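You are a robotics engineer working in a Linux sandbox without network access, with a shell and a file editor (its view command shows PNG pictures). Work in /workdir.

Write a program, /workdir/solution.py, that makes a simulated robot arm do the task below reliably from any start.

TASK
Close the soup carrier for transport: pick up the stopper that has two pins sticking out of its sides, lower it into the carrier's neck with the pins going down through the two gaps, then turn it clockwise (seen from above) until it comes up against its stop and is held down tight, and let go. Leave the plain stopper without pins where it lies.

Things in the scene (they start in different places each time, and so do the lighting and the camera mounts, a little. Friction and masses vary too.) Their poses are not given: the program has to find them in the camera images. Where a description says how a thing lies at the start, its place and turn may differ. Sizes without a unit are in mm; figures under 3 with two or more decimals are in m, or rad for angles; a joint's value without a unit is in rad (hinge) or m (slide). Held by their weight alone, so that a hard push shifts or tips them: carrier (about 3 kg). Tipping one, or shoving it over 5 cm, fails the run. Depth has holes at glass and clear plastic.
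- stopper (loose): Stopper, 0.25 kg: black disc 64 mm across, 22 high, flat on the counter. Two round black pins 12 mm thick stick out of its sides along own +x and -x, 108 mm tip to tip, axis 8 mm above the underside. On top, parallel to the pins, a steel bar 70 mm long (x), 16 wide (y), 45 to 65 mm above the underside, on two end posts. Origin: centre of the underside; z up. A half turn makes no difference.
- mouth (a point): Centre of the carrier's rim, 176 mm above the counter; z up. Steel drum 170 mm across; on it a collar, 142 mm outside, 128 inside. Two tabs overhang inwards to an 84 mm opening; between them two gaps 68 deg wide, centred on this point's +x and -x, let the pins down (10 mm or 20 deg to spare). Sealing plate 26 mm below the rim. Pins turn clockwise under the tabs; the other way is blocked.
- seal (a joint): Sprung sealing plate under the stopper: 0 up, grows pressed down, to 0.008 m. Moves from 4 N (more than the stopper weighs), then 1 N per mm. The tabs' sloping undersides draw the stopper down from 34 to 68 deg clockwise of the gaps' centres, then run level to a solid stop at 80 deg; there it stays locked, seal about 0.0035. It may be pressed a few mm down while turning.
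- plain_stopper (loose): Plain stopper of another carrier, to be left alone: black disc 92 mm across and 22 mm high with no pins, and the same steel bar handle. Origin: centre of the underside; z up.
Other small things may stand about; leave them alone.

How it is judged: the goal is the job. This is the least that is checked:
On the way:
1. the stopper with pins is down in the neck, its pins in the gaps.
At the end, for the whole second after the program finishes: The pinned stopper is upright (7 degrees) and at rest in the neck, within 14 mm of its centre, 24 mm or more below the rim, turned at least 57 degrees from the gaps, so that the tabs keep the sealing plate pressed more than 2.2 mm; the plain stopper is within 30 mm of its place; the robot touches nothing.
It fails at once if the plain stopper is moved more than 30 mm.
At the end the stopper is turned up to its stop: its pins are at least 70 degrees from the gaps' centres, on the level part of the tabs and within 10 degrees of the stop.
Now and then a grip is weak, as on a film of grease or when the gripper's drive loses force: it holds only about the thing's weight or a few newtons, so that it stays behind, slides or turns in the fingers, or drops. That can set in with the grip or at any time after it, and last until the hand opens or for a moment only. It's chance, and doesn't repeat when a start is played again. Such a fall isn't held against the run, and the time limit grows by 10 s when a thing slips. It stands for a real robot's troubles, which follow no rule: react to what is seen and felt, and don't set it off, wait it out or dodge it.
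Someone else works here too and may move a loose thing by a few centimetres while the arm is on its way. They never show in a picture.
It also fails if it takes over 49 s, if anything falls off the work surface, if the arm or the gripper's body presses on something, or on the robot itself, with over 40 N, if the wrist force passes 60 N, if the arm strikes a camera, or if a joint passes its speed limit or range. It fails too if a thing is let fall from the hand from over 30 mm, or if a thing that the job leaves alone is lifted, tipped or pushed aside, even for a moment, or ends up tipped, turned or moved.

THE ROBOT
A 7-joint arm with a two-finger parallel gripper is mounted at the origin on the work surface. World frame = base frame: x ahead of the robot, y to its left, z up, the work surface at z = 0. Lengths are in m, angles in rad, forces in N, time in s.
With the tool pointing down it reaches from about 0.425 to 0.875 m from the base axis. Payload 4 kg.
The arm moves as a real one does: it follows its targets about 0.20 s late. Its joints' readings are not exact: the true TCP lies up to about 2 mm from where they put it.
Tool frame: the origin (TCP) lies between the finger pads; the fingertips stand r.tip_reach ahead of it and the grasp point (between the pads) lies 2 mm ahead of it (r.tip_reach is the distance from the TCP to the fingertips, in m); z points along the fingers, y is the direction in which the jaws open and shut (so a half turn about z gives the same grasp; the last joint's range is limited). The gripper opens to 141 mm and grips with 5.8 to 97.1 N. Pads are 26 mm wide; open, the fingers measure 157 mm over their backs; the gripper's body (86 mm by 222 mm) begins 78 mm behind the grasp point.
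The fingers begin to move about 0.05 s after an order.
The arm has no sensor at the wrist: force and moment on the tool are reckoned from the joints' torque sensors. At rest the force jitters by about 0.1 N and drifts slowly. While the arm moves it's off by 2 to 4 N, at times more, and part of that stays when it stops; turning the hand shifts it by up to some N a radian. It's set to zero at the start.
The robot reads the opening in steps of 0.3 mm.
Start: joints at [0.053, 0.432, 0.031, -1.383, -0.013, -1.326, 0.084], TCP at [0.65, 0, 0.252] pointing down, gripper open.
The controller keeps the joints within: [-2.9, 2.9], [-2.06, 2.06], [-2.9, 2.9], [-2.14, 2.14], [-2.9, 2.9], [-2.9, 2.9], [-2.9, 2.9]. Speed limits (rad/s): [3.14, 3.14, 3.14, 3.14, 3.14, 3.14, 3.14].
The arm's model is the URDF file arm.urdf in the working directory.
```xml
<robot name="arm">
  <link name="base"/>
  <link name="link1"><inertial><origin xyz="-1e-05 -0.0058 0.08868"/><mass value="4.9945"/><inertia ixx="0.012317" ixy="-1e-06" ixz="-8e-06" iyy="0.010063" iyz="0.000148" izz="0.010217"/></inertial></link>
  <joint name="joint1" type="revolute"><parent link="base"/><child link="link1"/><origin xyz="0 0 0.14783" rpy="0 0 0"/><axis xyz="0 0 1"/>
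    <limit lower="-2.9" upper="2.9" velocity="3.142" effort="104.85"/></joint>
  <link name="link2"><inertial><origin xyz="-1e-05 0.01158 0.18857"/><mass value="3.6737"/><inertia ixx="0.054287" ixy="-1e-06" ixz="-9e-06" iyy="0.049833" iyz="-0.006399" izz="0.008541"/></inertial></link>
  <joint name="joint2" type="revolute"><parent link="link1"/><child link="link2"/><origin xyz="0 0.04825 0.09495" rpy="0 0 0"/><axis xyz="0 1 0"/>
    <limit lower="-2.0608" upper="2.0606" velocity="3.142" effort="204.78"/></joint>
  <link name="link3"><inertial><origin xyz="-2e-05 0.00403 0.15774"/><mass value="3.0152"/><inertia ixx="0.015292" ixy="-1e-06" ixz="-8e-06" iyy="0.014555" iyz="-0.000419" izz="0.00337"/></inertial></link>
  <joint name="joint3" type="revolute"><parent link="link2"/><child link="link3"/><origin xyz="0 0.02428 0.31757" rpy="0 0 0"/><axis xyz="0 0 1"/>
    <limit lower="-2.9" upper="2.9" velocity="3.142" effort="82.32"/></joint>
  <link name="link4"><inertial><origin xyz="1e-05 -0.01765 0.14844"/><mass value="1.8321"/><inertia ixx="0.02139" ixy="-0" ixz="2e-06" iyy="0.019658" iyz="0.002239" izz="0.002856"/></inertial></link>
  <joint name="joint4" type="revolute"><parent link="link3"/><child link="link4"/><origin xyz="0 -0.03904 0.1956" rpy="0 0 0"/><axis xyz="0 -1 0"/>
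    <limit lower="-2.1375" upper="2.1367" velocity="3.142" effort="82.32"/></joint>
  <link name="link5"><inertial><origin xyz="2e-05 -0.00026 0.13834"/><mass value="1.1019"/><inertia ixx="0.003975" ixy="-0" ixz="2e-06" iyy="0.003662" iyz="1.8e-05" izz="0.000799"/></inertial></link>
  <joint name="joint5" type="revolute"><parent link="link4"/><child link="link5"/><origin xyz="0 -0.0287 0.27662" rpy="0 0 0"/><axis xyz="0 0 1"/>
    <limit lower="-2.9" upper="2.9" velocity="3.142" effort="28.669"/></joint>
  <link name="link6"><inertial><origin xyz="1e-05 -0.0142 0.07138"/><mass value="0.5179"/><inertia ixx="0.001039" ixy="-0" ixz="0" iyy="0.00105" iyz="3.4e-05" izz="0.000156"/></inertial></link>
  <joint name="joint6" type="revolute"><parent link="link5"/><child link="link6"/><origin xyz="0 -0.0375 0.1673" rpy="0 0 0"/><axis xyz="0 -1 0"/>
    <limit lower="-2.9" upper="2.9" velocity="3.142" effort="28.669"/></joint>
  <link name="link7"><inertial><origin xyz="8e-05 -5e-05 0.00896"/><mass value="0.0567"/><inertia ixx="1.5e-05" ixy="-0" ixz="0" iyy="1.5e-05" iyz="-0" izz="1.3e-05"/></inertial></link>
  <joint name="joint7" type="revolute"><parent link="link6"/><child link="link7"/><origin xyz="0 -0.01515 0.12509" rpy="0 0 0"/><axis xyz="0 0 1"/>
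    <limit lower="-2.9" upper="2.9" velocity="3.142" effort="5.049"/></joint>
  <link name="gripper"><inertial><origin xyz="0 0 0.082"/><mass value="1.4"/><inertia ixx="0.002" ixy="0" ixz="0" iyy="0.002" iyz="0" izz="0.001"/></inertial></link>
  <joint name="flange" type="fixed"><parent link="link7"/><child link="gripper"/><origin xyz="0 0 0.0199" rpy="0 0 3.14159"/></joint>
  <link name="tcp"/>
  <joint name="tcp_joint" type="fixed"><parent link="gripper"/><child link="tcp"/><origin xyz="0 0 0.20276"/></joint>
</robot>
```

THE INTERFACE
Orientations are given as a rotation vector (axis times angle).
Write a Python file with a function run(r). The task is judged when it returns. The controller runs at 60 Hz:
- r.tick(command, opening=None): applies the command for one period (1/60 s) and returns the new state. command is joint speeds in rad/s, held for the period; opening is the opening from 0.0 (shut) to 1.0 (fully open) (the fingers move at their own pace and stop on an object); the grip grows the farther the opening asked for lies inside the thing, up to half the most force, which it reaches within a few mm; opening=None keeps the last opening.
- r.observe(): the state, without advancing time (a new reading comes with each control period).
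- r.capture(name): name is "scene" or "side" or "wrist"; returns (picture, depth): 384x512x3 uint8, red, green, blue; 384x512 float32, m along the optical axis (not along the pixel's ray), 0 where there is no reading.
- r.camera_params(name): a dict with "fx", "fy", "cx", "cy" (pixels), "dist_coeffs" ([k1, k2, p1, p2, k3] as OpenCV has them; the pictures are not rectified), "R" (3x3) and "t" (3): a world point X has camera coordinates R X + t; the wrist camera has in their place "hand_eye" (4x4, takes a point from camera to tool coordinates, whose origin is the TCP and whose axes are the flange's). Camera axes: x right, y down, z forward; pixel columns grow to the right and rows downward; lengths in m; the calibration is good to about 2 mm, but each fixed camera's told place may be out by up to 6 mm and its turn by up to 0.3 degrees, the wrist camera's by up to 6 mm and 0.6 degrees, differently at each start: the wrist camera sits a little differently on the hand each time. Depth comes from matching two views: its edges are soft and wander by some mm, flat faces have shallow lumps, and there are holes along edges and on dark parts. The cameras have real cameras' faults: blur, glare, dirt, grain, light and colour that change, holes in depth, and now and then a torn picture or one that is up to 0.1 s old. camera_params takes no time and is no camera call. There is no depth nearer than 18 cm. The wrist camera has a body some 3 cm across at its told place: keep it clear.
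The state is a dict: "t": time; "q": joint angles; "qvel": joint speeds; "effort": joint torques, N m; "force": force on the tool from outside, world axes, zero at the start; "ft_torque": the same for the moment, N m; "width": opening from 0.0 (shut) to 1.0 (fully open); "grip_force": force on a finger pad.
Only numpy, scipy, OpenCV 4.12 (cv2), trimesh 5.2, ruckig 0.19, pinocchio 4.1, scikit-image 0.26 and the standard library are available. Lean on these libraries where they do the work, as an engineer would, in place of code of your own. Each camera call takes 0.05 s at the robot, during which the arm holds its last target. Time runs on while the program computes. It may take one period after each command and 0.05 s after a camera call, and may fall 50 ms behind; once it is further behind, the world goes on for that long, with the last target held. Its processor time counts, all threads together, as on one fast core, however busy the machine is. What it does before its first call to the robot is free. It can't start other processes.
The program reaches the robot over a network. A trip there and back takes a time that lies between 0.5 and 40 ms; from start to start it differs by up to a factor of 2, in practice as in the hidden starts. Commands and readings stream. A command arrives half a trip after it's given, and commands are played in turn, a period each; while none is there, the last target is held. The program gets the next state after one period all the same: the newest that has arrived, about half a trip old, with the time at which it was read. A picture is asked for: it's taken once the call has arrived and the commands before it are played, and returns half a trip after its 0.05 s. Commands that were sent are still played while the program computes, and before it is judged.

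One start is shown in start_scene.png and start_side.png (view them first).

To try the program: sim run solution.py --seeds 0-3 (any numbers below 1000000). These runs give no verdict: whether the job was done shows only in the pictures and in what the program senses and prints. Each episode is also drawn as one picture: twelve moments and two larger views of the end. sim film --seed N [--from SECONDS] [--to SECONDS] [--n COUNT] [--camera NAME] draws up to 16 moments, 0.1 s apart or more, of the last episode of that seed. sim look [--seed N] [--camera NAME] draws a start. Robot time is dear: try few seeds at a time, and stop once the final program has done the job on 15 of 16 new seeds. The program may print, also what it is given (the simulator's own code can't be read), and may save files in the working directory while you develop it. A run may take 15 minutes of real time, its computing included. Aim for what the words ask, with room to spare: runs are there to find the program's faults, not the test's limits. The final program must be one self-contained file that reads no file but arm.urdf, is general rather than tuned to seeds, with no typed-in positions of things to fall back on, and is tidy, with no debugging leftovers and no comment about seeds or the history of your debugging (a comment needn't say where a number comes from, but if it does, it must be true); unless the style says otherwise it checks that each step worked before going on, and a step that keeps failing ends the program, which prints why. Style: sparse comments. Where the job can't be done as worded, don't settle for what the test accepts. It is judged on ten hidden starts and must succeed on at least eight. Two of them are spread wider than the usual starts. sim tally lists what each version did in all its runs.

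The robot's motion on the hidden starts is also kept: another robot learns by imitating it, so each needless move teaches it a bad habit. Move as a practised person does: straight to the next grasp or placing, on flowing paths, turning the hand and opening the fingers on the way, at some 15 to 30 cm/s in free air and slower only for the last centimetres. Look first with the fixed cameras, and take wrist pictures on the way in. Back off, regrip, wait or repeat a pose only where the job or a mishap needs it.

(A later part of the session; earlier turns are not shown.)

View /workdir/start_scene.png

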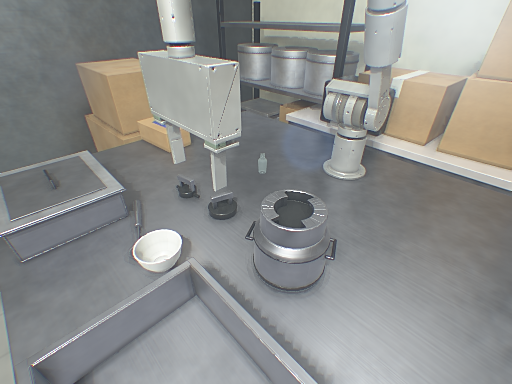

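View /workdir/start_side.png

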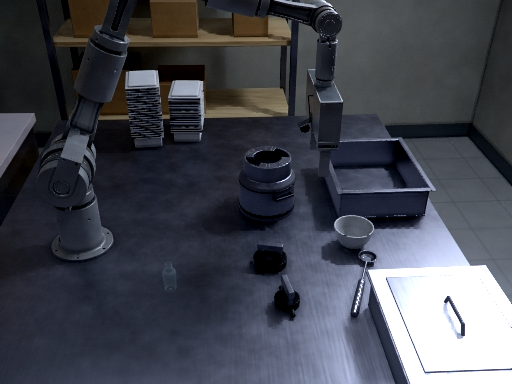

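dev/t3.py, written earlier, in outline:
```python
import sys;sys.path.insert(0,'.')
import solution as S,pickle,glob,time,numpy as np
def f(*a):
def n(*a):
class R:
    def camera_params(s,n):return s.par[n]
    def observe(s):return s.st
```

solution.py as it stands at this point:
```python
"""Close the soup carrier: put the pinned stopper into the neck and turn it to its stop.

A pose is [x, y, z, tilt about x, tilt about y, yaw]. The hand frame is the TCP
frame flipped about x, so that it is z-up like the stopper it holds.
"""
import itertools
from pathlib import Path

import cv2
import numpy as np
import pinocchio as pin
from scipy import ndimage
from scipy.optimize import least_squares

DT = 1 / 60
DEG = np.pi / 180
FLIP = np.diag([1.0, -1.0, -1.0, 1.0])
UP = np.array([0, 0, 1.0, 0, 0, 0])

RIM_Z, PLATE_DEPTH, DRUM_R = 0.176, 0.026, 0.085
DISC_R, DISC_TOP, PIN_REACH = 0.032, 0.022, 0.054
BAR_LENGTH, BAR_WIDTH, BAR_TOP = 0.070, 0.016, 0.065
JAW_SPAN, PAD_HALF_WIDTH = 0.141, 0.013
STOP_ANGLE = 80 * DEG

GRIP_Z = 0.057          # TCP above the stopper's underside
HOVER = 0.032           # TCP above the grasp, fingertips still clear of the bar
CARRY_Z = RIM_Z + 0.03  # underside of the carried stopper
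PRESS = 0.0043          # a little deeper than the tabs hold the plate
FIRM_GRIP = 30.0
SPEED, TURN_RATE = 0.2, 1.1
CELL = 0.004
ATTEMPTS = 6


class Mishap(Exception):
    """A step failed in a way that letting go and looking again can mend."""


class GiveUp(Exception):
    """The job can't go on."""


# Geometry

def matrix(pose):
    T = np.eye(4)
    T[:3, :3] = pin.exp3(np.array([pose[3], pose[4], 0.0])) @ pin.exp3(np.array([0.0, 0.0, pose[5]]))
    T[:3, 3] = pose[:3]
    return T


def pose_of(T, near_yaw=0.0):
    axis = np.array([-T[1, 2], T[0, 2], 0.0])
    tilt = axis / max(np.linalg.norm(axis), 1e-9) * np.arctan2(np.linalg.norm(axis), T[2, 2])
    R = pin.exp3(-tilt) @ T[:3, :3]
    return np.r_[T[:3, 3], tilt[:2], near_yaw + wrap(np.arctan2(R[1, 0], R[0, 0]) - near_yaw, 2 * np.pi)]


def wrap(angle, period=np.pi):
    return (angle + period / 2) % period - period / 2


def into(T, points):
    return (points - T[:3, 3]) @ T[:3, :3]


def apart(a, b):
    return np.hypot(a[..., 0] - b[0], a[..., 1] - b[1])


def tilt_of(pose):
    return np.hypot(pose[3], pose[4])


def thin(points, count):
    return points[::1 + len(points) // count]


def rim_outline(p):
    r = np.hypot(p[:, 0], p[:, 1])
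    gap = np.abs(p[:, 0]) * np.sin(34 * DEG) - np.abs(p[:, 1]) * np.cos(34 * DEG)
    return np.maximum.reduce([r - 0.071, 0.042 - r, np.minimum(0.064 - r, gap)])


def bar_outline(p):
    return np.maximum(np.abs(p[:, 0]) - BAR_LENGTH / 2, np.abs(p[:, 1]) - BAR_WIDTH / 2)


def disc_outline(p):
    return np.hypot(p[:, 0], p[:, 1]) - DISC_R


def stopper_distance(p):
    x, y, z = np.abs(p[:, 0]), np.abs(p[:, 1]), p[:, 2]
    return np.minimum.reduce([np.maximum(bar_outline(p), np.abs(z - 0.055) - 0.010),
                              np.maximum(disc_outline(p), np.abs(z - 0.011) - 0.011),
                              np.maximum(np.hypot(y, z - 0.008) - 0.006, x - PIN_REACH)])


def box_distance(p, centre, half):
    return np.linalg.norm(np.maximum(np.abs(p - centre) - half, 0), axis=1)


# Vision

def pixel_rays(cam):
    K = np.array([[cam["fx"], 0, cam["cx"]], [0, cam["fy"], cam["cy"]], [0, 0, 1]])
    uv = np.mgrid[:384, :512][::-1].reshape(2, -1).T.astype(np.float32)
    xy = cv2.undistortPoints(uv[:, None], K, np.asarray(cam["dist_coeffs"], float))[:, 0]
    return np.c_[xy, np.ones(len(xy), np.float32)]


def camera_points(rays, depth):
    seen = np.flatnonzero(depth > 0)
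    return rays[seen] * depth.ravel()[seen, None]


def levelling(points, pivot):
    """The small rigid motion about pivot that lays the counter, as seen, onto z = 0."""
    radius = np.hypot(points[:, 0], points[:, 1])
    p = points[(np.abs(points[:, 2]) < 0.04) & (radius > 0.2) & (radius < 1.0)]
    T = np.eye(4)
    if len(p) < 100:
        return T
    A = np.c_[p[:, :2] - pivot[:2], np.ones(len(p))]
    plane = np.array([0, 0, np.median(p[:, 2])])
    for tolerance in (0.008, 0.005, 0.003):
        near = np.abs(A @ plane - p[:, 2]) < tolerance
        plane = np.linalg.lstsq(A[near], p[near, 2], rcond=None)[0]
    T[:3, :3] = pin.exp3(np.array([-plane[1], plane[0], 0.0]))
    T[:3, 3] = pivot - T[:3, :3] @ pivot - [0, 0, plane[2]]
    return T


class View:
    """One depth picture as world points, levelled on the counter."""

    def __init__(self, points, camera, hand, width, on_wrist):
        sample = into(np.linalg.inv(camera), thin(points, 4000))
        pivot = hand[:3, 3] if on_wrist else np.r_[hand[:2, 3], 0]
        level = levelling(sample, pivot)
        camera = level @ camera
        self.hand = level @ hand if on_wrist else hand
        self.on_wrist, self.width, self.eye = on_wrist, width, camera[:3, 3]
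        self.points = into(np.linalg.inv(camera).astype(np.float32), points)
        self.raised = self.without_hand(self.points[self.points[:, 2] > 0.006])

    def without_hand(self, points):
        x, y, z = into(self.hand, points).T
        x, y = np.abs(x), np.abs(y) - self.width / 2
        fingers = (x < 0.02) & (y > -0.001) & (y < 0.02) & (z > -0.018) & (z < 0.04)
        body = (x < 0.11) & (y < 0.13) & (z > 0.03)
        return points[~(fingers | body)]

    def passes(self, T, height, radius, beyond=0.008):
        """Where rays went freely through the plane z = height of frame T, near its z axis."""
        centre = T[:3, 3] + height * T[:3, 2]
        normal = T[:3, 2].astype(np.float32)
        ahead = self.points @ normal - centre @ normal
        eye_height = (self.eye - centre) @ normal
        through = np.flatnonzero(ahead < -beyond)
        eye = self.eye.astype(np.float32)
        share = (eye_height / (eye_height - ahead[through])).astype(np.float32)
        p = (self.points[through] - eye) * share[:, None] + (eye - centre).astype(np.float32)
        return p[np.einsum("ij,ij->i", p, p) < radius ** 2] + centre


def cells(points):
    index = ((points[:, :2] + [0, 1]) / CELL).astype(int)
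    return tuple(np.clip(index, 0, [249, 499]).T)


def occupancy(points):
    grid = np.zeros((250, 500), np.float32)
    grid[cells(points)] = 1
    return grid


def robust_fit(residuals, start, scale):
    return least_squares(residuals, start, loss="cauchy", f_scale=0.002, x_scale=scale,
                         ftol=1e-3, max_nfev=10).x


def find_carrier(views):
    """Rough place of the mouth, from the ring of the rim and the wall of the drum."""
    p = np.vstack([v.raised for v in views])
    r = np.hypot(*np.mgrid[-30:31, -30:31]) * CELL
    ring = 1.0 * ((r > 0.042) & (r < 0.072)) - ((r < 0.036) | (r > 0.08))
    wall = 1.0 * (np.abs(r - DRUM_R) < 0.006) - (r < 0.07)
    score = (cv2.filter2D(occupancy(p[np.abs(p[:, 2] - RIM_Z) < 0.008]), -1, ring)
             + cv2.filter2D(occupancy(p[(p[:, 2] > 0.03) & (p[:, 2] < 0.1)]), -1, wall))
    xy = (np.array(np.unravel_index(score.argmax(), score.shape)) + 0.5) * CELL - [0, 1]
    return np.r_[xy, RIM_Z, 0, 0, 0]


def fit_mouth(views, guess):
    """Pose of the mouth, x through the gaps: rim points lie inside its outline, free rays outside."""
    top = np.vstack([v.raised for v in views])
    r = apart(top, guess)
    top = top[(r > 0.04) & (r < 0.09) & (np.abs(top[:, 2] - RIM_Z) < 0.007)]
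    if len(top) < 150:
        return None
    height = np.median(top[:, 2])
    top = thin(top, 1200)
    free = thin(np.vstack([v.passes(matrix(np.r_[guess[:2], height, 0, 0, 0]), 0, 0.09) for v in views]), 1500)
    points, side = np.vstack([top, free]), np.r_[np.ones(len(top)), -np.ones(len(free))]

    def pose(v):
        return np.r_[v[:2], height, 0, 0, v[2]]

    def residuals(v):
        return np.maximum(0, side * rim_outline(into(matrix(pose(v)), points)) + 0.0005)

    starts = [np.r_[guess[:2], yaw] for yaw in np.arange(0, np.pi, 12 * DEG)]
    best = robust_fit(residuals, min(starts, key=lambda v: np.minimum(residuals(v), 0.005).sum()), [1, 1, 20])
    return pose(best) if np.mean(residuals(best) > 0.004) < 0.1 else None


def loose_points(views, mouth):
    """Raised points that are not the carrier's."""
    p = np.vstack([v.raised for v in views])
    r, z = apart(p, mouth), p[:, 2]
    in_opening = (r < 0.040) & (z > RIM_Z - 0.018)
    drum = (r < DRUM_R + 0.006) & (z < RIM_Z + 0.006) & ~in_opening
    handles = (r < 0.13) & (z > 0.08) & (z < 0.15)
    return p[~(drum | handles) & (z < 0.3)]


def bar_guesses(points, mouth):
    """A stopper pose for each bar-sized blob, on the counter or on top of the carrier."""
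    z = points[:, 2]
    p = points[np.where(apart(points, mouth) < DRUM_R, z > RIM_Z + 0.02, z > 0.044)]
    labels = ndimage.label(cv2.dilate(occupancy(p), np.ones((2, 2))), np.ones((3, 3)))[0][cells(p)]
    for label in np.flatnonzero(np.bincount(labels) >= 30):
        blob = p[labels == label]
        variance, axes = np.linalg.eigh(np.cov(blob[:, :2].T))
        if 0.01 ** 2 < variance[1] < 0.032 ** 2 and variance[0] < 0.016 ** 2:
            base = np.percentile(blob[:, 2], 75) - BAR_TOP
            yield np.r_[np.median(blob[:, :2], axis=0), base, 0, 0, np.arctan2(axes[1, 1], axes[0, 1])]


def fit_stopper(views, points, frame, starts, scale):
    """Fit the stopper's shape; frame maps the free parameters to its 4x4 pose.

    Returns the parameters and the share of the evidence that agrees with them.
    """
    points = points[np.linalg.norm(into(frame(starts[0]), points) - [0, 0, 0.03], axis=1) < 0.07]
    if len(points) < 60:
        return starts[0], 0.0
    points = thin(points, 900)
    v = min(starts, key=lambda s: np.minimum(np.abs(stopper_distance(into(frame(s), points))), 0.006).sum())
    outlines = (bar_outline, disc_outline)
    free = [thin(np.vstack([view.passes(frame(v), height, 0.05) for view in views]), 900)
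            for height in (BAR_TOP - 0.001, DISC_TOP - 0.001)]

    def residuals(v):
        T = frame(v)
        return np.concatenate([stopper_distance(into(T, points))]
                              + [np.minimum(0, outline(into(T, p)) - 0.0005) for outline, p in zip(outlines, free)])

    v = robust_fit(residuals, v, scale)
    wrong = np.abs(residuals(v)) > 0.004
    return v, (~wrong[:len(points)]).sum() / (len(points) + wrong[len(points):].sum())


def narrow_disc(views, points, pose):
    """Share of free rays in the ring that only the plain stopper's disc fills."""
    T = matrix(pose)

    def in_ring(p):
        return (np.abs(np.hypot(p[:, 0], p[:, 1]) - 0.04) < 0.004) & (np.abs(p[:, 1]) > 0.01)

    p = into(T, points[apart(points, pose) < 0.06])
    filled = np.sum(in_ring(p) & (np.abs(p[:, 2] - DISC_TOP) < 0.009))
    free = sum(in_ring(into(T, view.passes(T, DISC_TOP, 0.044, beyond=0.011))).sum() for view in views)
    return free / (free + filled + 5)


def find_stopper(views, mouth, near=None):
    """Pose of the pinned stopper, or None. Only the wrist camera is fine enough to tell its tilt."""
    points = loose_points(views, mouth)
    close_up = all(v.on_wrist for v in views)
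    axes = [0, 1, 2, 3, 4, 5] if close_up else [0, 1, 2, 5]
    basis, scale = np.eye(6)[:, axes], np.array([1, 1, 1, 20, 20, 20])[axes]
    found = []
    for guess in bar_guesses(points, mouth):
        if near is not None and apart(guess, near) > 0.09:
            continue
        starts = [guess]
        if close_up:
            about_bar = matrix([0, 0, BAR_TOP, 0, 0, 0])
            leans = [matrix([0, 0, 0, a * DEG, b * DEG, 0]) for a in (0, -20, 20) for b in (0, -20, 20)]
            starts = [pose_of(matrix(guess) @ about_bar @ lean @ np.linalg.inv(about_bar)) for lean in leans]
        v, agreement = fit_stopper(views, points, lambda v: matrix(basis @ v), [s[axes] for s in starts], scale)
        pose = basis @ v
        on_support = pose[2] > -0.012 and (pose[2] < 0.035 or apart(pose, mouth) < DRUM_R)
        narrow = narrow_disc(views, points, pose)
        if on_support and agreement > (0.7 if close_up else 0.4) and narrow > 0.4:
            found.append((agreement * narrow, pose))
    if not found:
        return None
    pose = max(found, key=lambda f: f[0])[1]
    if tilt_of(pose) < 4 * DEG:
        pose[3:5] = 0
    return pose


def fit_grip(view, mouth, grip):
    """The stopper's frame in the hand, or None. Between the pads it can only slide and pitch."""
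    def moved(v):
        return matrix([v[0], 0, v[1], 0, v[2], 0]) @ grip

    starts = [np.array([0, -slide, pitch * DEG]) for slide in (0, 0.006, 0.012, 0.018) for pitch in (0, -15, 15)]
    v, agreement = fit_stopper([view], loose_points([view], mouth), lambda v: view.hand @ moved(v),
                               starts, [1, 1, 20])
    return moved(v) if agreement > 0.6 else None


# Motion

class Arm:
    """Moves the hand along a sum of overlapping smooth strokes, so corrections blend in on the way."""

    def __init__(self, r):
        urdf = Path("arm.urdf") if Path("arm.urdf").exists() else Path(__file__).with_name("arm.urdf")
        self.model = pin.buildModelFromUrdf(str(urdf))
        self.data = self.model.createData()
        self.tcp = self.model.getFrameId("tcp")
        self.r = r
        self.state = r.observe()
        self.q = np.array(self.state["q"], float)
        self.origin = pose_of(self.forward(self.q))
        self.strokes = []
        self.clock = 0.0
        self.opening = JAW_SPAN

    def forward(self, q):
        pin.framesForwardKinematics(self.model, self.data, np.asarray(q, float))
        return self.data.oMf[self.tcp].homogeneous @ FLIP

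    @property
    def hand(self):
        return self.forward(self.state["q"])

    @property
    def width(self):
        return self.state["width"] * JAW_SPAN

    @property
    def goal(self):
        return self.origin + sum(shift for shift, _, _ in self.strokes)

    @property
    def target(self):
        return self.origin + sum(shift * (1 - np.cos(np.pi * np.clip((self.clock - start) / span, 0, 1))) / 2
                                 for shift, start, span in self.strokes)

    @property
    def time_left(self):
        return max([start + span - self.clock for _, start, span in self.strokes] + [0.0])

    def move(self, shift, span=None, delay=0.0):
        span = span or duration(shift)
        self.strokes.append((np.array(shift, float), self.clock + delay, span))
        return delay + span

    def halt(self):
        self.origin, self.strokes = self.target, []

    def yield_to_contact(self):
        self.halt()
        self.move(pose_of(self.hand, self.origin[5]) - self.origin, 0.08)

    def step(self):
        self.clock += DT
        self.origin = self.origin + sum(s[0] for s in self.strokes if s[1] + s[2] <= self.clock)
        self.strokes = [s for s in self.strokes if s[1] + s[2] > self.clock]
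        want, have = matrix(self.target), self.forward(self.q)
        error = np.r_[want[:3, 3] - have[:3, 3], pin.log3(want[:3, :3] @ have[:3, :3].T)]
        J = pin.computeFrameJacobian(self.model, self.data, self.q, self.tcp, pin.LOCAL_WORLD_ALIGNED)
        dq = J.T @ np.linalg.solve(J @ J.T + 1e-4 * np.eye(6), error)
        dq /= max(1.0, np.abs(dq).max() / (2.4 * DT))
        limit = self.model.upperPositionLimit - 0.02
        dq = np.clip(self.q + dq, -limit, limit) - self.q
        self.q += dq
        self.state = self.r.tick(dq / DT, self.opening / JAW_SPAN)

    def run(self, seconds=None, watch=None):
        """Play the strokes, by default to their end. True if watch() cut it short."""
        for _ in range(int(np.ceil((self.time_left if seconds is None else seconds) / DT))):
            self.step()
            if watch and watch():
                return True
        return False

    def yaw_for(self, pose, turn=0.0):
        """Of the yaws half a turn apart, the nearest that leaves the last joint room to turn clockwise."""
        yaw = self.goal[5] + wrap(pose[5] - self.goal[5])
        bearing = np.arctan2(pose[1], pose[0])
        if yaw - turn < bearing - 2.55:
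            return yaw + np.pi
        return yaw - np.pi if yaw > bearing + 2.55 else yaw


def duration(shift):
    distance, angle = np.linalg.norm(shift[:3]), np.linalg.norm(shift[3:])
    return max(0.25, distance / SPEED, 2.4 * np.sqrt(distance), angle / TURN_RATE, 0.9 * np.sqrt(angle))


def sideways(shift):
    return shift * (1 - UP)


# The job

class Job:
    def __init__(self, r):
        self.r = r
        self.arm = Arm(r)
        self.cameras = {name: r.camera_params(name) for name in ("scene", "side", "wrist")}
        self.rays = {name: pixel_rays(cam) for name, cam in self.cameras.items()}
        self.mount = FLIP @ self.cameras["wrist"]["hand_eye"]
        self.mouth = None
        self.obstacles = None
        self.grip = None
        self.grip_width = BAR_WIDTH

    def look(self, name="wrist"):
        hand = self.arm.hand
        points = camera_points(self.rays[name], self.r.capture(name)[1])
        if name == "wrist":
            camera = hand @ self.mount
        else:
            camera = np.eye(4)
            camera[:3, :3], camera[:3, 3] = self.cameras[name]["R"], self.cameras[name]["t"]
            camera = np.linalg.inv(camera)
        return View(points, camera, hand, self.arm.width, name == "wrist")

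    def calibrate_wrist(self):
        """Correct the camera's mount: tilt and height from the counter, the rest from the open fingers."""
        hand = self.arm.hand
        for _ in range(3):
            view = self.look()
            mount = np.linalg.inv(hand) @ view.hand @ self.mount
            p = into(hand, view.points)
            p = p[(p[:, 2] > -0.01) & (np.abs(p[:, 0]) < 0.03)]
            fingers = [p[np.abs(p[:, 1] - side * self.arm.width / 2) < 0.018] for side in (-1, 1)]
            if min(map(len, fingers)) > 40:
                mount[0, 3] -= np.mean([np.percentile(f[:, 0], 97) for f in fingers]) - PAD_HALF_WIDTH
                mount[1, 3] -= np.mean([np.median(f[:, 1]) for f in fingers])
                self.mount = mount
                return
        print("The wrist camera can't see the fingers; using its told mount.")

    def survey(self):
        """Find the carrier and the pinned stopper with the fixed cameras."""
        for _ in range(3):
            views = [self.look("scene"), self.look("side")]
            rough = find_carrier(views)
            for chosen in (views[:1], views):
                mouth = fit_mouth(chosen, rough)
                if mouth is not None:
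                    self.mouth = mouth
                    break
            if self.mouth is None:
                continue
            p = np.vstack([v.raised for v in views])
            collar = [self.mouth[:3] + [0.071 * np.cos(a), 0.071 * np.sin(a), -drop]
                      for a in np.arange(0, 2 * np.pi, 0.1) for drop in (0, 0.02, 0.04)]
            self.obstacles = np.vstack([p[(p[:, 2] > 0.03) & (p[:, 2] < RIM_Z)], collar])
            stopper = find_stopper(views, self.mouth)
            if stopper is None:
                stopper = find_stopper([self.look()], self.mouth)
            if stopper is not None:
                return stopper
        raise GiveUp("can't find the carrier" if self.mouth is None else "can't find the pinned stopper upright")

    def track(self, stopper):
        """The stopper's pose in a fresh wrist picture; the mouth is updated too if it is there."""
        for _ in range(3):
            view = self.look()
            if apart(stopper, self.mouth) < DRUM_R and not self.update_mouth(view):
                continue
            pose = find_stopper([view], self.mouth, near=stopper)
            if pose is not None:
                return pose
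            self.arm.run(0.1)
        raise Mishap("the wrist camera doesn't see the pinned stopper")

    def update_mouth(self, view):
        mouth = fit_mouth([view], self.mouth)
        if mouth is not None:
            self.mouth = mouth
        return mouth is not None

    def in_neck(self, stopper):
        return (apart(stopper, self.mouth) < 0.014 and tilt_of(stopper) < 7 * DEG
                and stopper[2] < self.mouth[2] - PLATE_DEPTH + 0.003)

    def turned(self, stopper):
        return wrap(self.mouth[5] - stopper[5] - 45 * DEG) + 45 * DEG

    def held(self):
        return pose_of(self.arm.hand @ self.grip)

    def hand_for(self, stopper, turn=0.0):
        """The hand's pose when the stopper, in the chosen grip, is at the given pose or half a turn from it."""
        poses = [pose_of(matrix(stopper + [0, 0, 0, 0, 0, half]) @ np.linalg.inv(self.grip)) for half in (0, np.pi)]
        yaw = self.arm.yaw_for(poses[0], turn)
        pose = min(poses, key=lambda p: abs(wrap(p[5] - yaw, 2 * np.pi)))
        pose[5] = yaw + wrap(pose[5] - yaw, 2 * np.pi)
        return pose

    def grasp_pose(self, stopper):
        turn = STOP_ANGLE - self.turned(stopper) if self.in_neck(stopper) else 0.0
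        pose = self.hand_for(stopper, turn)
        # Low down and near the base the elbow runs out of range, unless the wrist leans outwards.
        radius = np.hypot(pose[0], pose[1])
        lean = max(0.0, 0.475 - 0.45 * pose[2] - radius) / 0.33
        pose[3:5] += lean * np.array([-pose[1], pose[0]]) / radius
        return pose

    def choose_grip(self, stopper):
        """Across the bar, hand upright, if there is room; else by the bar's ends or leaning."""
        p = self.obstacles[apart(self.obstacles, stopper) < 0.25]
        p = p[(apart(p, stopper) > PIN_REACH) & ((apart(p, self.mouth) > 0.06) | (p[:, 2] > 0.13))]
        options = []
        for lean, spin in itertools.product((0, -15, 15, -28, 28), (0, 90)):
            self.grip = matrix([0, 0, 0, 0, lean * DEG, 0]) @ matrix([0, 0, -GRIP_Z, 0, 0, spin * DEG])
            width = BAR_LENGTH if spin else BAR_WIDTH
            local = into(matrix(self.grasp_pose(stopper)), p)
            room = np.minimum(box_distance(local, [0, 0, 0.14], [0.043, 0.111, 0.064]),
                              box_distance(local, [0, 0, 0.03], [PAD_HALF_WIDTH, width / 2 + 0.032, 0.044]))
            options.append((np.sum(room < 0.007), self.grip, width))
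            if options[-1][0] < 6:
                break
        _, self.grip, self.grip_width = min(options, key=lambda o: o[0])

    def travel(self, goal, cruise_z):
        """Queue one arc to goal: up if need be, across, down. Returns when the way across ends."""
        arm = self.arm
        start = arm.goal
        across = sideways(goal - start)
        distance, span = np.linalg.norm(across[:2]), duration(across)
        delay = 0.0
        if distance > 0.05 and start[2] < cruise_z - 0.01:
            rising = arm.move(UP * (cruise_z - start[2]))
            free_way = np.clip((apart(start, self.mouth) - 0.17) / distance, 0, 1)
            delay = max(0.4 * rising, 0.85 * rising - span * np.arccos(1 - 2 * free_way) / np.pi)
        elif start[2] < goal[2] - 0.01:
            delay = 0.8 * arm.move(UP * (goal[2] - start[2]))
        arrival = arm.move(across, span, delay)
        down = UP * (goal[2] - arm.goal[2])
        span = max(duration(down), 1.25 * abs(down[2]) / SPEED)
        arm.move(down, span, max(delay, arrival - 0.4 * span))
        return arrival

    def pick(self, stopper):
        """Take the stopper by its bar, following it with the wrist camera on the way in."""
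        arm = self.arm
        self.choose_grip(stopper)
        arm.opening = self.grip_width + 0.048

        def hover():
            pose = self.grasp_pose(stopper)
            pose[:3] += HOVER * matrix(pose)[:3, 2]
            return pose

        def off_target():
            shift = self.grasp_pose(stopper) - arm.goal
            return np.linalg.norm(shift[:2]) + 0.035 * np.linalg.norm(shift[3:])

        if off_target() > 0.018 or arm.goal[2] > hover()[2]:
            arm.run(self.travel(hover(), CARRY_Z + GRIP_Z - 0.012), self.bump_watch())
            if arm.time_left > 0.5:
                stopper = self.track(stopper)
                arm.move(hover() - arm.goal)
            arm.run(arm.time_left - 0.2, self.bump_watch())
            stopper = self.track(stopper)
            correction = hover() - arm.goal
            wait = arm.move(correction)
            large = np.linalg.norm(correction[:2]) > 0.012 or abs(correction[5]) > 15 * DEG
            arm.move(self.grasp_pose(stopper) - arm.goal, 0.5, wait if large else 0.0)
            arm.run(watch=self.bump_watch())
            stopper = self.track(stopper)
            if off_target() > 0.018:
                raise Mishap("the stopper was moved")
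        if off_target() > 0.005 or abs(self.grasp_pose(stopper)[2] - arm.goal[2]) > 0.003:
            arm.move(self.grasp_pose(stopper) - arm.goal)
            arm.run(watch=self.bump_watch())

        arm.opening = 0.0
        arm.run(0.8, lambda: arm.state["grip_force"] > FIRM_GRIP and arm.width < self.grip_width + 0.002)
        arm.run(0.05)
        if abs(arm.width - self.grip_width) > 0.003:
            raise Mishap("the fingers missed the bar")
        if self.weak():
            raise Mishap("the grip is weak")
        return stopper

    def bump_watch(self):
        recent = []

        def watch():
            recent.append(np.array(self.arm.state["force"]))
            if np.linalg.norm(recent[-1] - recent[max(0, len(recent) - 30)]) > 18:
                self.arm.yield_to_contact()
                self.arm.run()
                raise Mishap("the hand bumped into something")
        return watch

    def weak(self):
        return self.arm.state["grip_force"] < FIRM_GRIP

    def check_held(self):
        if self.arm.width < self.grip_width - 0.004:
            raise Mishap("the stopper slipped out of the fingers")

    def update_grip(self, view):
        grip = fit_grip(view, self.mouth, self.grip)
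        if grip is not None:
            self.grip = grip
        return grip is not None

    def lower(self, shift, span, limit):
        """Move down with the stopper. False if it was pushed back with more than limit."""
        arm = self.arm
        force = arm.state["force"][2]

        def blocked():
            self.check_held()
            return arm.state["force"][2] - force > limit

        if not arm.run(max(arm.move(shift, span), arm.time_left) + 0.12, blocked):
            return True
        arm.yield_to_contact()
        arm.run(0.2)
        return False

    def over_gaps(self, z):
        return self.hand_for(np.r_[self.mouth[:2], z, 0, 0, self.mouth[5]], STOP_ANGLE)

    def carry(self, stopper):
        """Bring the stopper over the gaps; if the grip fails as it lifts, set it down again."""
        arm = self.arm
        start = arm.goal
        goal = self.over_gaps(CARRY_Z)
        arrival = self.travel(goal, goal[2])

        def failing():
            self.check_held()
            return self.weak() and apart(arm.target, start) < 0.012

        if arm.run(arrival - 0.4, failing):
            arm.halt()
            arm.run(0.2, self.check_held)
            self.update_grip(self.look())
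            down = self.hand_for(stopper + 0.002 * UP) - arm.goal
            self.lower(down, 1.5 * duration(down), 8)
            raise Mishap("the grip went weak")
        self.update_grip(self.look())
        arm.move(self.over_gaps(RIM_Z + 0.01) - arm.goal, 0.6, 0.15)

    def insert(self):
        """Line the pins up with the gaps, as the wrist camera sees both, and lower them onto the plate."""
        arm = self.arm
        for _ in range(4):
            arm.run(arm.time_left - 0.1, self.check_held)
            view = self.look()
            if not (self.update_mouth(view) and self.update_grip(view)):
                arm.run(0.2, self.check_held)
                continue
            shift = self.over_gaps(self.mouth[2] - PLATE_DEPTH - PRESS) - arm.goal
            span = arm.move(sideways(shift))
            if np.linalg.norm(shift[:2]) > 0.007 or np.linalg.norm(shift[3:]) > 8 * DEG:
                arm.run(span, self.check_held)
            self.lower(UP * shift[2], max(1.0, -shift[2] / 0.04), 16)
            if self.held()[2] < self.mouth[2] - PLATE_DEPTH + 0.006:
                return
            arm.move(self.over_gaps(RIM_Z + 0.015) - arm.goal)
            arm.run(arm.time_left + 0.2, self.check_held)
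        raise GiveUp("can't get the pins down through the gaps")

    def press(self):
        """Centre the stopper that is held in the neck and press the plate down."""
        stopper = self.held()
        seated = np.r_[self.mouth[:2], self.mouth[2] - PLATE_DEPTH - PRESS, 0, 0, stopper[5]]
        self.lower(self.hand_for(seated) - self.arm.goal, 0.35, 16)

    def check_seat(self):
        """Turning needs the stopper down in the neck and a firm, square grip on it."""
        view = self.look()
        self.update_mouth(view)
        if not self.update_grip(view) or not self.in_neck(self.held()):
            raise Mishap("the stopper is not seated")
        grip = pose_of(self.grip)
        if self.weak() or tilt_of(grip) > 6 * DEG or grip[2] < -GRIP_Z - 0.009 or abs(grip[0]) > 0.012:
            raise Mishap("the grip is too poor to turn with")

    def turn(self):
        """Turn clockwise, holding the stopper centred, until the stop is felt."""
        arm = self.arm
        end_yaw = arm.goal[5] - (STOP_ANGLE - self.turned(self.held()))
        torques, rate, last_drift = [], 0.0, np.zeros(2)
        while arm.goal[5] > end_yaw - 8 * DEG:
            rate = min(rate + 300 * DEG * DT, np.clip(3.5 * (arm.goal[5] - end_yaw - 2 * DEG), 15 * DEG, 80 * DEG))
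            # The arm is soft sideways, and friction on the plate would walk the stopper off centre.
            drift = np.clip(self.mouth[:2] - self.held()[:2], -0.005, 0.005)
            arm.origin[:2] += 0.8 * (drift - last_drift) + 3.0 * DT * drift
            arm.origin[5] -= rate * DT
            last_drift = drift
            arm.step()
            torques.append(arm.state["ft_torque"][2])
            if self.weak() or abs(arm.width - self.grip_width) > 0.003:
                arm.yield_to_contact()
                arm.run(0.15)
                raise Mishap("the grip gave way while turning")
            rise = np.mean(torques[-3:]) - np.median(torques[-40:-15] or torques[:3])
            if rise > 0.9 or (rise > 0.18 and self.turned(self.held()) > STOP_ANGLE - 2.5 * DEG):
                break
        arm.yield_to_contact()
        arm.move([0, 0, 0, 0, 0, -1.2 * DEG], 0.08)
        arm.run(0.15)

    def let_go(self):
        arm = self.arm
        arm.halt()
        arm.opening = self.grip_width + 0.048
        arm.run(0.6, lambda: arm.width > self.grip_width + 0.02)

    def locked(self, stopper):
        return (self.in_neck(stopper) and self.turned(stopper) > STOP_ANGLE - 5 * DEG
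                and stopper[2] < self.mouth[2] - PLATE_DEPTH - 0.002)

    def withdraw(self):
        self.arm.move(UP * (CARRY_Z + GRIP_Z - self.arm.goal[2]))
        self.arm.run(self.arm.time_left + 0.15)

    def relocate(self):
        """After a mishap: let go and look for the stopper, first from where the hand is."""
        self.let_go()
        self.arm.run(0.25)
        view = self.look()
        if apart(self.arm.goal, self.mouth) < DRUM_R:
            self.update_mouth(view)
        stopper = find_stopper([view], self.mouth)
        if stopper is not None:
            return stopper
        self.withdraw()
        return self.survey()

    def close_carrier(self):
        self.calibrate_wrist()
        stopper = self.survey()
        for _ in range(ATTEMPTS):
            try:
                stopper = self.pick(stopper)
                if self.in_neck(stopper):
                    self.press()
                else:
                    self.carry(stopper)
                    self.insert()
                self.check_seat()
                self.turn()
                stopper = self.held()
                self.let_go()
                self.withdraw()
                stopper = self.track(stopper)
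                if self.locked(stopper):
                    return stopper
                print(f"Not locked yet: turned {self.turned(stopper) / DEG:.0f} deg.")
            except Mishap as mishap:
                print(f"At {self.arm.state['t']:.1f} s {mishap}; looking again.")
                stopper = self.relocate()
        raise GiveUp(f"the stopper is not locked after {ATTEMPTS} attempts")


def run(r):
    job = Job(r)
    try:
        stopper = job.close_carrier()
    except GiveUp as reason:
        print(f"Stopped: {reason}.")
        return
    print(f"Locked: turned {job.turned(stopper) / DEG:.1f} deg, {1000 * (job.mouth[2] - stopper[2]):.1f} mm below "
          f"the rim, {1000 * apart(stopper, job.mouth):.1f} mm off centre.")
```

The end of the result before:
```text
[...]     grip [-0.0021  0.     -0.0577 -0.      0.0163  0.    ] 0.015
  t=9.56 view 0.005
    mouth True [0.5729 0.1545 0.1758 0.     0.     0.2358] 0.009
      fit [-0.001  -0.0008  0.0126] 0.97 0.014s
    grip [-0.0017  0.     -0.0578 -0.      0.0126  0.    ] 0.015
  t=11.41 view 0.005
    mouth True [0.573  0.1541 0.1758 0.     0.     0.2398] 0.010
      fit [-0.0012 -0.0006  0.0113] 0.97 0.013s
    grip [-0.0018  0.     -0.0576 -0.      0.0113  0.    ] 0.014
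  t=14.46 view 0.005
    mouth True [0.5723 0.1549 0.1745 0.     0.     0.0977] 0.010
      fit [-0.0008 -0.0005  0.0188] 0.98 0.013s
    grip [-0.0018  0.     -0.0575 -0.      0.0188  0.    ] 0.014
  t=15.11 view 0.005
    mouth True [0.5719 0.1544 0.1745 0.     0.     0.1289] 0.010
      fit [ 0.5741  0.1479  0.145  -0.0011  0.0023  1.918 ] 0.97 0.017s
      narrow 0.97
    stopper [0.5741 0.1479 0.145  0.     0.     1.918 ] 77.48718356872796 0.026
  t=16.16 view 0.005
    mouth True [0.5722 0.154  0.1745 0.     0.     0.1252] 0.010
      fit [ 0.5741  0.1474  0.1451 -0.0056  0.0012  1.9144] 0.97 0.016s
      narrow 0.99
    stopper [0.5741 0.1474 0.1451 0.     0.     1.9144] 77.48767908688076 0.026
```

```bash
cd /workdir; cat > dev/t4.py <<'E'
import sys;sys.path.insert(0,'.');sys.path.insert(0,'dev')
import solution as S,pickle,numpy as np,cv2
from t3 import R
S.fit_stopper=__import__('t3')._f;S.narrow_disc=__import__('t3')._n
rows=[]
for g in('r17798824','r17801640','r17798305'):
    d=pickle.load(open(f'data/{g}.pkl','rb'));r=R();r.par=d['par'];r.st=d['caps'][0][2];r.pic={c[0]:c[4] for c in d['caps'][:3]}
    j=S.Job(r);j.calibrate_wrist();s=j.survey();row=[]
    for k in(-6,-5,-4,-2):
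        nm,i,a,b,pic=d['caps'][k]
        j.arm.state=a;r.pic[nm]=pic;v=j.look();j.update_mouth(v);T=S.matrix(j.mouth)
        im=np.zeros((480,480,3),np.uint8)
        G=(np.mgrid[:480,:480][::-1].reshape(2,-1).T-240)/3000
        im[(np.abs(S.rim_outline(G))<.0002).reshape(480,480)]=(0,0,255)
        top=v.raised[abs(v.raised[:,2]-.176)<.007]
        for p,c in((v.passes(T,0,.08),(255,128,0)),(top,(0,255,255))):
            for x in (S.into(T,p)[:,:2]*3000+240).astype(int): cv2.circle(im,(int(x[0]),int(x[1])),0,c)
        row.append(im)
    rows.append(np.hstack(row))
cv2.imwrite('pics/t.png',np.vstack(rows))
E
python dev/t4.py
```

View /workdir/pics/t.png

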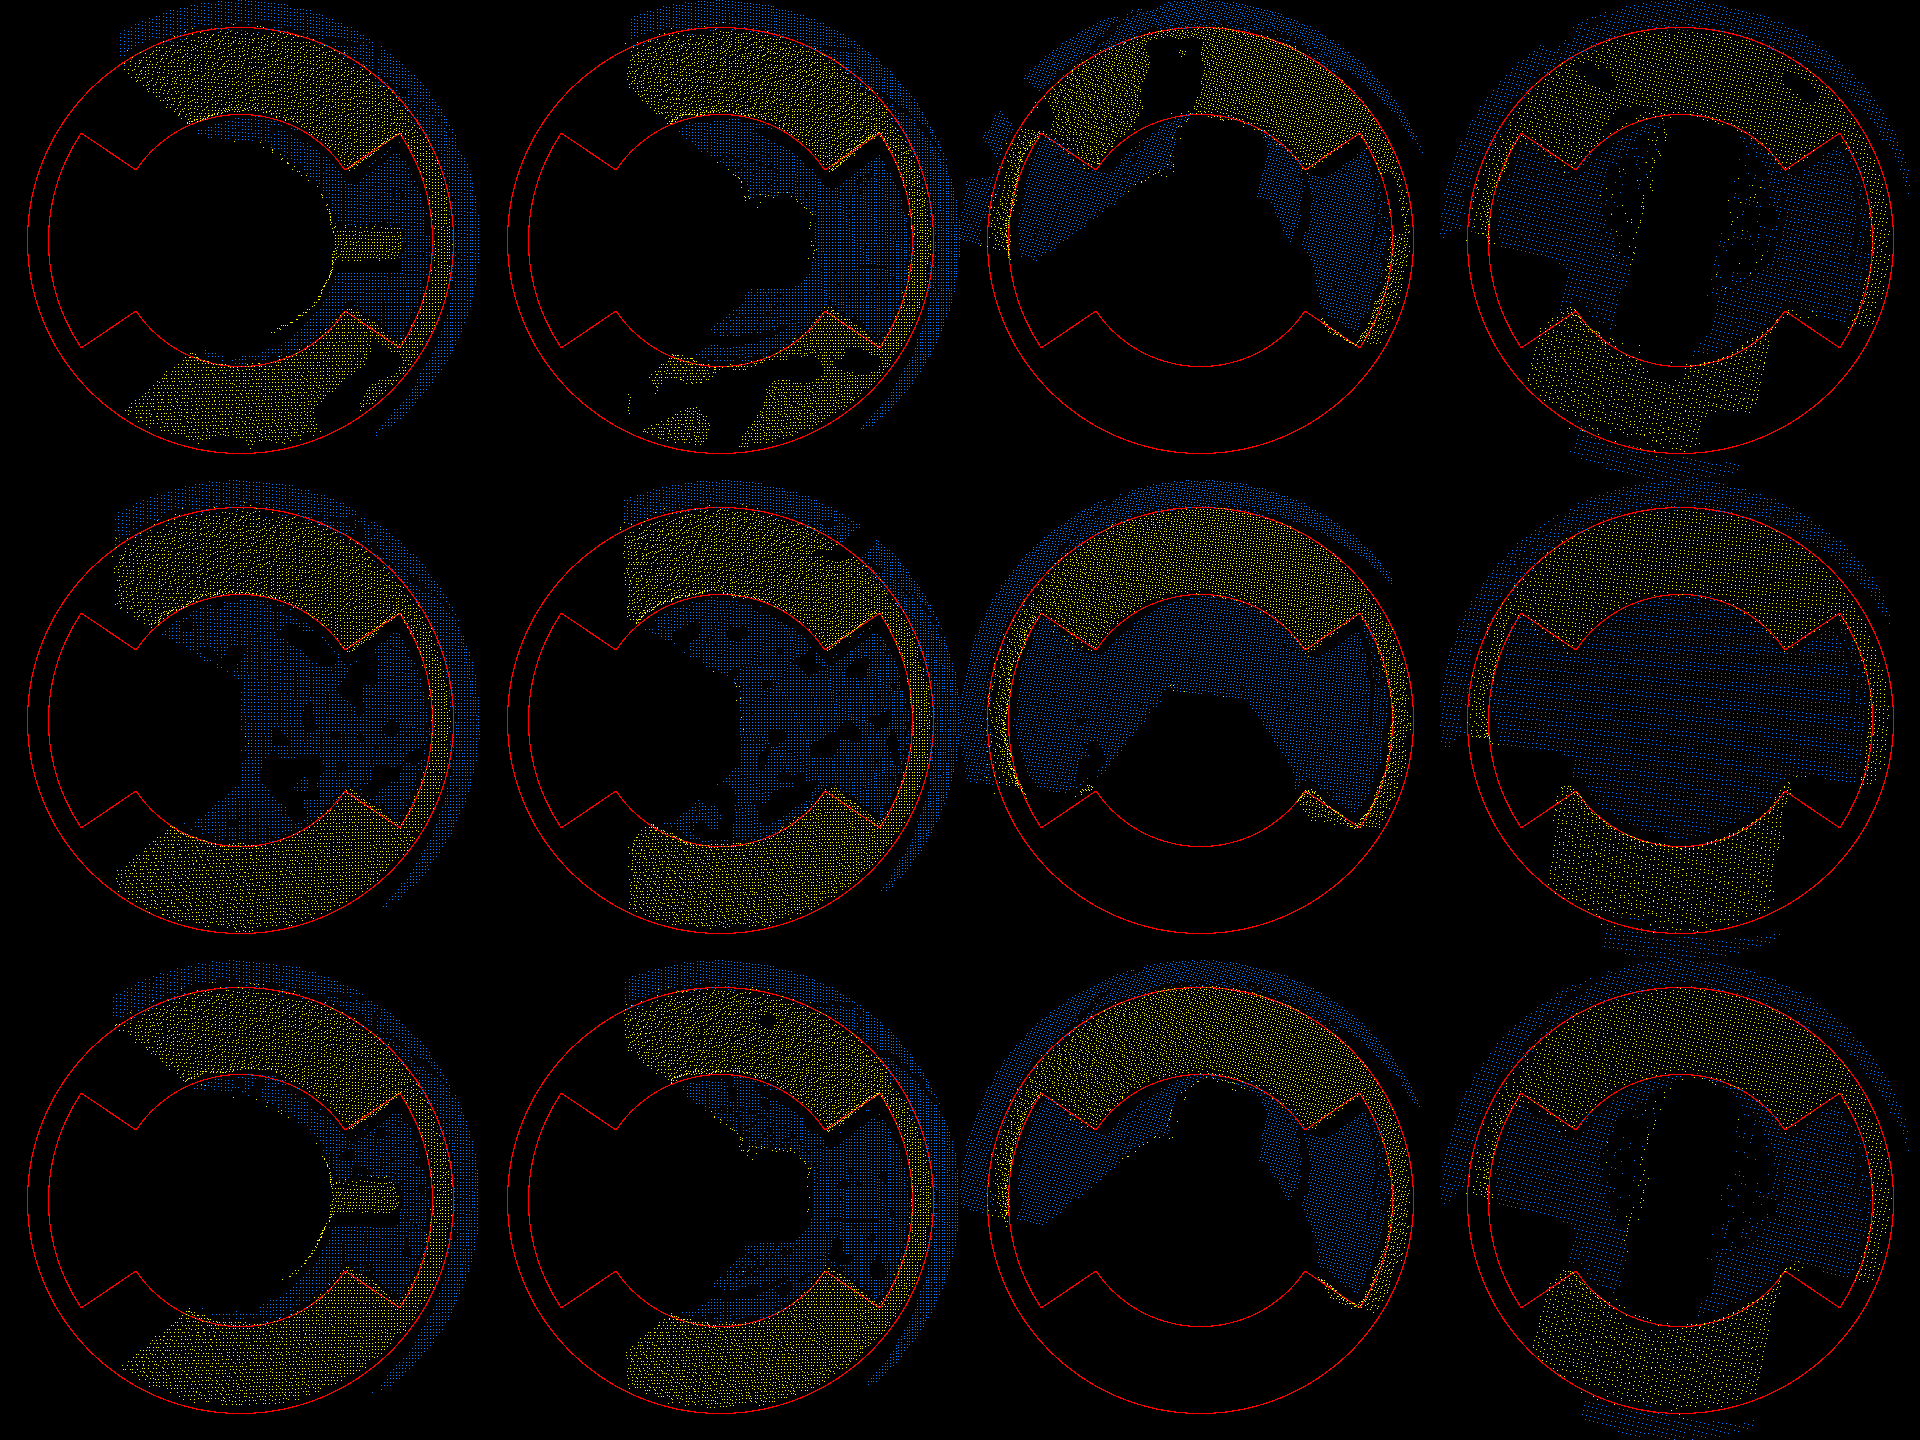

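```bash
cd /workdir; python - <<'E'
s=open('solution.py').read()
a=s.index("    top = thin(top, 1200)");b=s.index("def loose_points")
s=s[:a]+'''    free = np.vstack([v.passes(matrix(np.r_[guess[:2], height, 0, 0, 0]), 0, 0.09) for v in views])
    evidence = np.vstack([np.c_[top, np.ones(len(top))], np.c_[free, -np.ones(len(free))]])

    def pose(v):
        return np.r_[v[:2], height, 0, 0, v[2]]

    def misfit(v, rows):
        return rows[:, 3] * rim_outline(into(matrix(pose(v)), rows[:, :3])) + 0.0005

    sample = thin(evidence, 2000)
    best = min((np.r_[guess[:2], yaw] for yaw in np.arange(0, np.pi, 12 * DEG)),
               key=lambda v: np.clip(misfit(v, sample), 0, 0.005).sum())
    best = robust_fit(lambda v: np.maximum(0, misfit(v, sample)), best, [1, 1, 20])
    edges = evidence[np.abs(misfit(best, evidence)) < 0.004]
    best = robust_fit(lambda v: 0.0004 * np.logaddexp(0, misfit(v, edges) / 0.0004), best, [1, 1, 20])
    return pose(best) if np.mean(misfit(best, sample) > 0.004) < 0.1 else None


'''+s[b:]
s=s.replace("ftol=1e-3, max_nfev=10","ftol=1e-4, max_nfev=14")
s=s.replace("""    drum = (r < DRUM_R + 0.006) &""","""    margin = 0.006 if views[0].on_wrist else 0.02
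    drum = (r < DRUM_R + margin) &""")
s=s.replace("""    return p[~(drum | handles) & (z < 0.3)]""","""    return p[~(drum | handles) & (z < 0.3) & (np.abs(np.hypot(p[:, 0], p[:, 1]) - 0.63) < 0.33)]""")
s=s.replace("""    wrong = np.abs(residuals(v)) > 0.004
    return v, (~wrong[:len(points)]).sum() / (len(points) + wrong[len(points):].sum())
""","""    wrong = np.abs(residuals(v)) > (0.004 if views[0].on_wrist else 0.008)
    heights = into(frame(v), points[~wrong[:len(points)]])[:, 2]
    support = min(1.0, np.sum(heights > 0.05) / 80)
    return v, support * len(heights) / (len(points) + wrong[len(points):].sum())
""")
s=s.replace("close_up = all(v.on_wrist for v in views)","close_up = views[0].on_wrist")
open('solution.py','w').write(s)
E
OMP_NUM_THREADS=1 OPENBLAS_NUM_THREADS=1 python dev/t3.py > out.txt; head -62 out.txt; grep -E "mouth|stopper|^r" out.txt
```

```text
      fit [ 0.5279 -0.0694  0.0022  1.9328] 0.7 0.025s
      narrow 0.1
      fit [ 0.592  -0.3868 -0.0034  2.7627] 0.82 0.023s
      narrow 0.73
      fit [ 0.645  -0.0472  0.2151  1.2111] 0.08 0.032s
      narrow 0.97
      fit [ 0.8257  0.404   0.0159 -3.0605] 0.71 0.022s
      narrow 0.61
data/g17482641.pkl [ 0.592  -0.3868 -0.0034  0.      0.      2.7627] [0.4197 0.2007 0.1754 0.     0.     0.1605] [ 0.     0.    -0.057 -0.     0.     0.   ] 0.265750485
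      fit [ 0.471  -0.2782 -0.0007  2.3074] 0.85 0.025s
      narrow 0.83
      fit [ 0.545  -0.0869  0.      2.33  ] 0.71 0.026s
      narrow 0.14
      fit [ 0.8361  0.4077  0.0174 -2.9176] 0.69 0.025s
      narrow 0.74
data/g17482644.pkl [ 0.471  -0.2782 -0.0007  0.      0.      2.3074] [0.5739 0.1582 0.1743 0.     0.     0.241 ] [ 0.     0.    -0.057 -0.     0.     0.   ] 0.212428984
      fit [ 0.4235 -0.0922 -0.0004  3.0753] 0.61 0.023s
      narrow 0.11
      fit [ 0.5349 -0.4253  0.0012  1.8858] 0.88 0.024s
      narrow 0.86
      fit [ 0.8444  0.3959  0.0225 -2.997 ] 0.68 0.028s
      narrow 0.76
data/g17482650.pkl [ 0.5349 -0.4253  0.0012  0.      0.      1.8858] [0.4817 0.2282 0.1743 0.     0.     0.7293] [ 0.     0.    -0.057 -0.     0.     0.   ] 0.2116640930000001
      fit [ 0.1298  0.5727  0.1321 -2.9741] 0.47 0.028s
      narrow 0.42
      fit [0.1194 0.6446 0.1787 1.428 ] 0.46 0.027s
      narrow 0.0
      fit [ 0.4496 -0.7873  0.0154  1.6047] 0.49 0.022s
      narrow 0.76
      fit [ 0.5009 -0.1244  0.0003 -2.7614] 0.63 0.021s
      narrow 0.1
      fit [ 0.5755 -0.3936 -0.0026  2.7385] 0.77 0.022s
      narrow 0.56
      fit [0.6395 0.0594 0.2059 1.4893] 0.0 0.002s
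      narrow 0.98
      fit [0.8399 0.3894 0.0166 2.9939] 0.69 0.025s
      narrow 0.86
data/g17482721.pkl [0.8399 0.3894 0.0166 0.     0.     2.9939] [0.5255 0.2008 0.1743 0.     0.     1.0864] [ 0.     0.    -0.057 -0.     0.     0.   ] 0.32954390099999986
      fit [ 0.446  -0.7877 -0.0047  1.7474] 0.33 0.023s
      narrow 0.44
      fit [ 0.4824 -0.2663  0.0018  2.6505] 0.62 0.025s
      narrow 0.12
      fit [ 0.5207 -0.0949  0.0002  1.8084] 0.84 0.023s
      narrow 0.92
      fit [ 0.8332  0.4077  0.0178 -3.01  ] 0.66 0.023s
      narrow 0.7
data/g17485892.pkl [ 0.5207 -0.0949  0.0002  0.      0.      1.8084] [0.4819 0.1188 0.1744 0.     0.     0.432 ] [ 0.     0.    -0.057 -0.     0.     0.   ] 0.24423296299999997
      fit [ 0.4909 -0.0969  0.0006  2.8396] 0.63 0.024s
      narrow 0.08
      fit [ 0.5252 -0.2995 -0.0022  1.9048] 0.83 0.023s
      narrow 0.88
      fit [ 0.8288  0.4045  0.0208 -3.1114] 0.68 0.026s
      narrow 0.77
data/g17486215.pkl [ 0.5252 -0.2995 -0.0022  0.      0.      1.9048] [0.4533 0.2667 0.175  0.     0.     0.203 ] [ 0.     0.    -0.057 -0.     0.     0.   ] 0.20901446099999998
      fit [ 0.5144 -0.3079  0.0038  0.8394] 0.63 0.026s
      narrow 0.18
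      fit [ 0.6556 -0.1788 -0.0009  1.7001] 0.84 0.025s
      narrow 0.94
      fit [ 0.8294  0.4104  0.0221 -2.9527] 0.66 0.023s
      narrow 0.74
data/g17486848.pkl [ 0.6556 -0.1788 -0.0009  0.      0.      1.7001] [0.5987 0.2713 0.1743 0.     0.     0.5366] [ 0.     0.    -0.057 -0.     0.     0.   ] 0.21180658499999994
      fit [ 0.4387 -0.0572  0.0008  2.6294] 0.64 0.022s
r17798824 [ 0.5904 -0.3873 -0.0035  0.      0.      2.8148] [0.4199 0.2006 0.1754 0.     0.     0.1584]
    stopper [ 0.5928 -0.3923 -0.0003  0.      0.      2.8981] 23.023098469041415 0.027
    stopper [ 0.5922 -0.3919 -0.0002  0.      0.      2.8924] 23.350501505466262 0.024
    stopper [ 0.5923 -0.3921 -0.0002  0.      0.      2.8895] 23.515561868465284 0.022
    stopper [ 0.5924 -0.3917 -0.0002  0.      0.      2.8883] 23.586473678446364 0.023
    mouth True [0.4227 0.2004 0.1757 0.     0.     0.1767] 0.015
    mouth True [0.423  0.202  0.1757 0.     0.     0.1703] 0.015
    mouth True [0.4228 0.2021 0.1757 0.     0.     0.1652] 0.016
    mouth True [0.4229 0.2021 0.1757 0.     0.     0.168 ] 0.016
    mouth True [0.4229 0.203  0.1755 0.     0.     0.0352] 0.014
    mouth True [0.4228 0.2028 0.1755 0.     0.     0.0961] 0.015
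    stopper [0.4249 0.1945 0.1461 0.     0.     1.873 ] 78.18961107129627 0.023
    mouth True [0.4231 0.2023 0.1751 0.     0.     0.0604] 0.014
    stopper [0.4249 0.1944 0.1457 0.     0.     1.8828] 75.58662017836423 0.025
r17801640 [ 0.577  -0.3927 -0.0021  0.      0.      2.7772] [0.5252 0.2009 0.1743 0.     0.     1.0846]
    stopper [ 0.5739 -0.3908 -0.0001  0.      0.      2.7704] 83.41202612685738 0.025
    stopper [ 0.5737 -0.3906 -0.      0.      0.      2.7613] 83.93251559404321 0.024
    stopper [ 0.5739 -0.39   -0.      0.      0.      2.7596] 84.02947781014326 0.023
    stopper [ 0.574  -0.3901 -0.      0.      0.      2.762 ] 83.88991800601406 0.023
    mouth True [0.5206 0.1992 0.1759 0.     0.     1.1074] 0.016
    mouth True [0.5207 0.1997 0.1757 0.     0.     1.1001] 0.018
    mouth True [0.5208 0.1998 0.1757 0.     0.     1.1089] 0.018
    mouth True [0.5206 0.1997 0.1756 0.     0.     1.1036] 0.017
    mouth True [0.5211 0.1999 0.1762 0.     0.     1.0941] 0.015
    mouth True [0.5213 0.1997 0.1762 0.     0.     1.1093] 0.015
    stopper None False 0.003
    mouth True [0.5213 0.1999 0.1762 0.     0.     1.1011] 0.015
    stopper None False 0.003
r17798305 [ 0.4701 -0.2794  0.0004  0.      0.      2.3914] [0.5739 0.1582 0.1743 0.     0.     0.241 ]
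    stopper [ 0.481  -0.2995 -0.0001  0.      0.      2.3774] 57.59163342281378 0.027
    stopper [ 0.4801 -0.2992 -0.0001  0.      0.      2.3977] 56.43255116095455 0.027
    stopper [ 0.4803 -0.2989 -0.0001  0.      0.      2.3884] 56.96199248290594 0.025
    stopper [ 0.4805 -0.2986 -0.      0.      0.      2.3917] 56.771536962922596 0.023
    mouth True [0.5731 0.1532 0.1759 0.     0.     0.2419] 0.017
    mouth True [0.573  0.1542 0.1758 0.     0.     0.239 ] 0.014
    mouth True [0.5731 0.1541 0.1758 0.     0.     0.2422] 0.015
    mouth True [0.5731 0.1541 0.1758 0.     0.     0.241 ] 0.015
    mouth True [0.5723 0.1548 0.1745 0.     0.     0.0985] 0.014
    mouth True [0.5721 0.1545 0.1745 0.     0.     0.1287] 0.014
    stopper [0.5741 0.1479 0.145  0.     0.     1.918 ] 77.4757121532833 0.023
    mouth True [0.5722 0.1541 0.1745 0.     0.     0.123 ] 0.014
    stopper [0.5741 0.1474 0.1451 0.     0.     1.9324] 76.33001244085376 0.022
```

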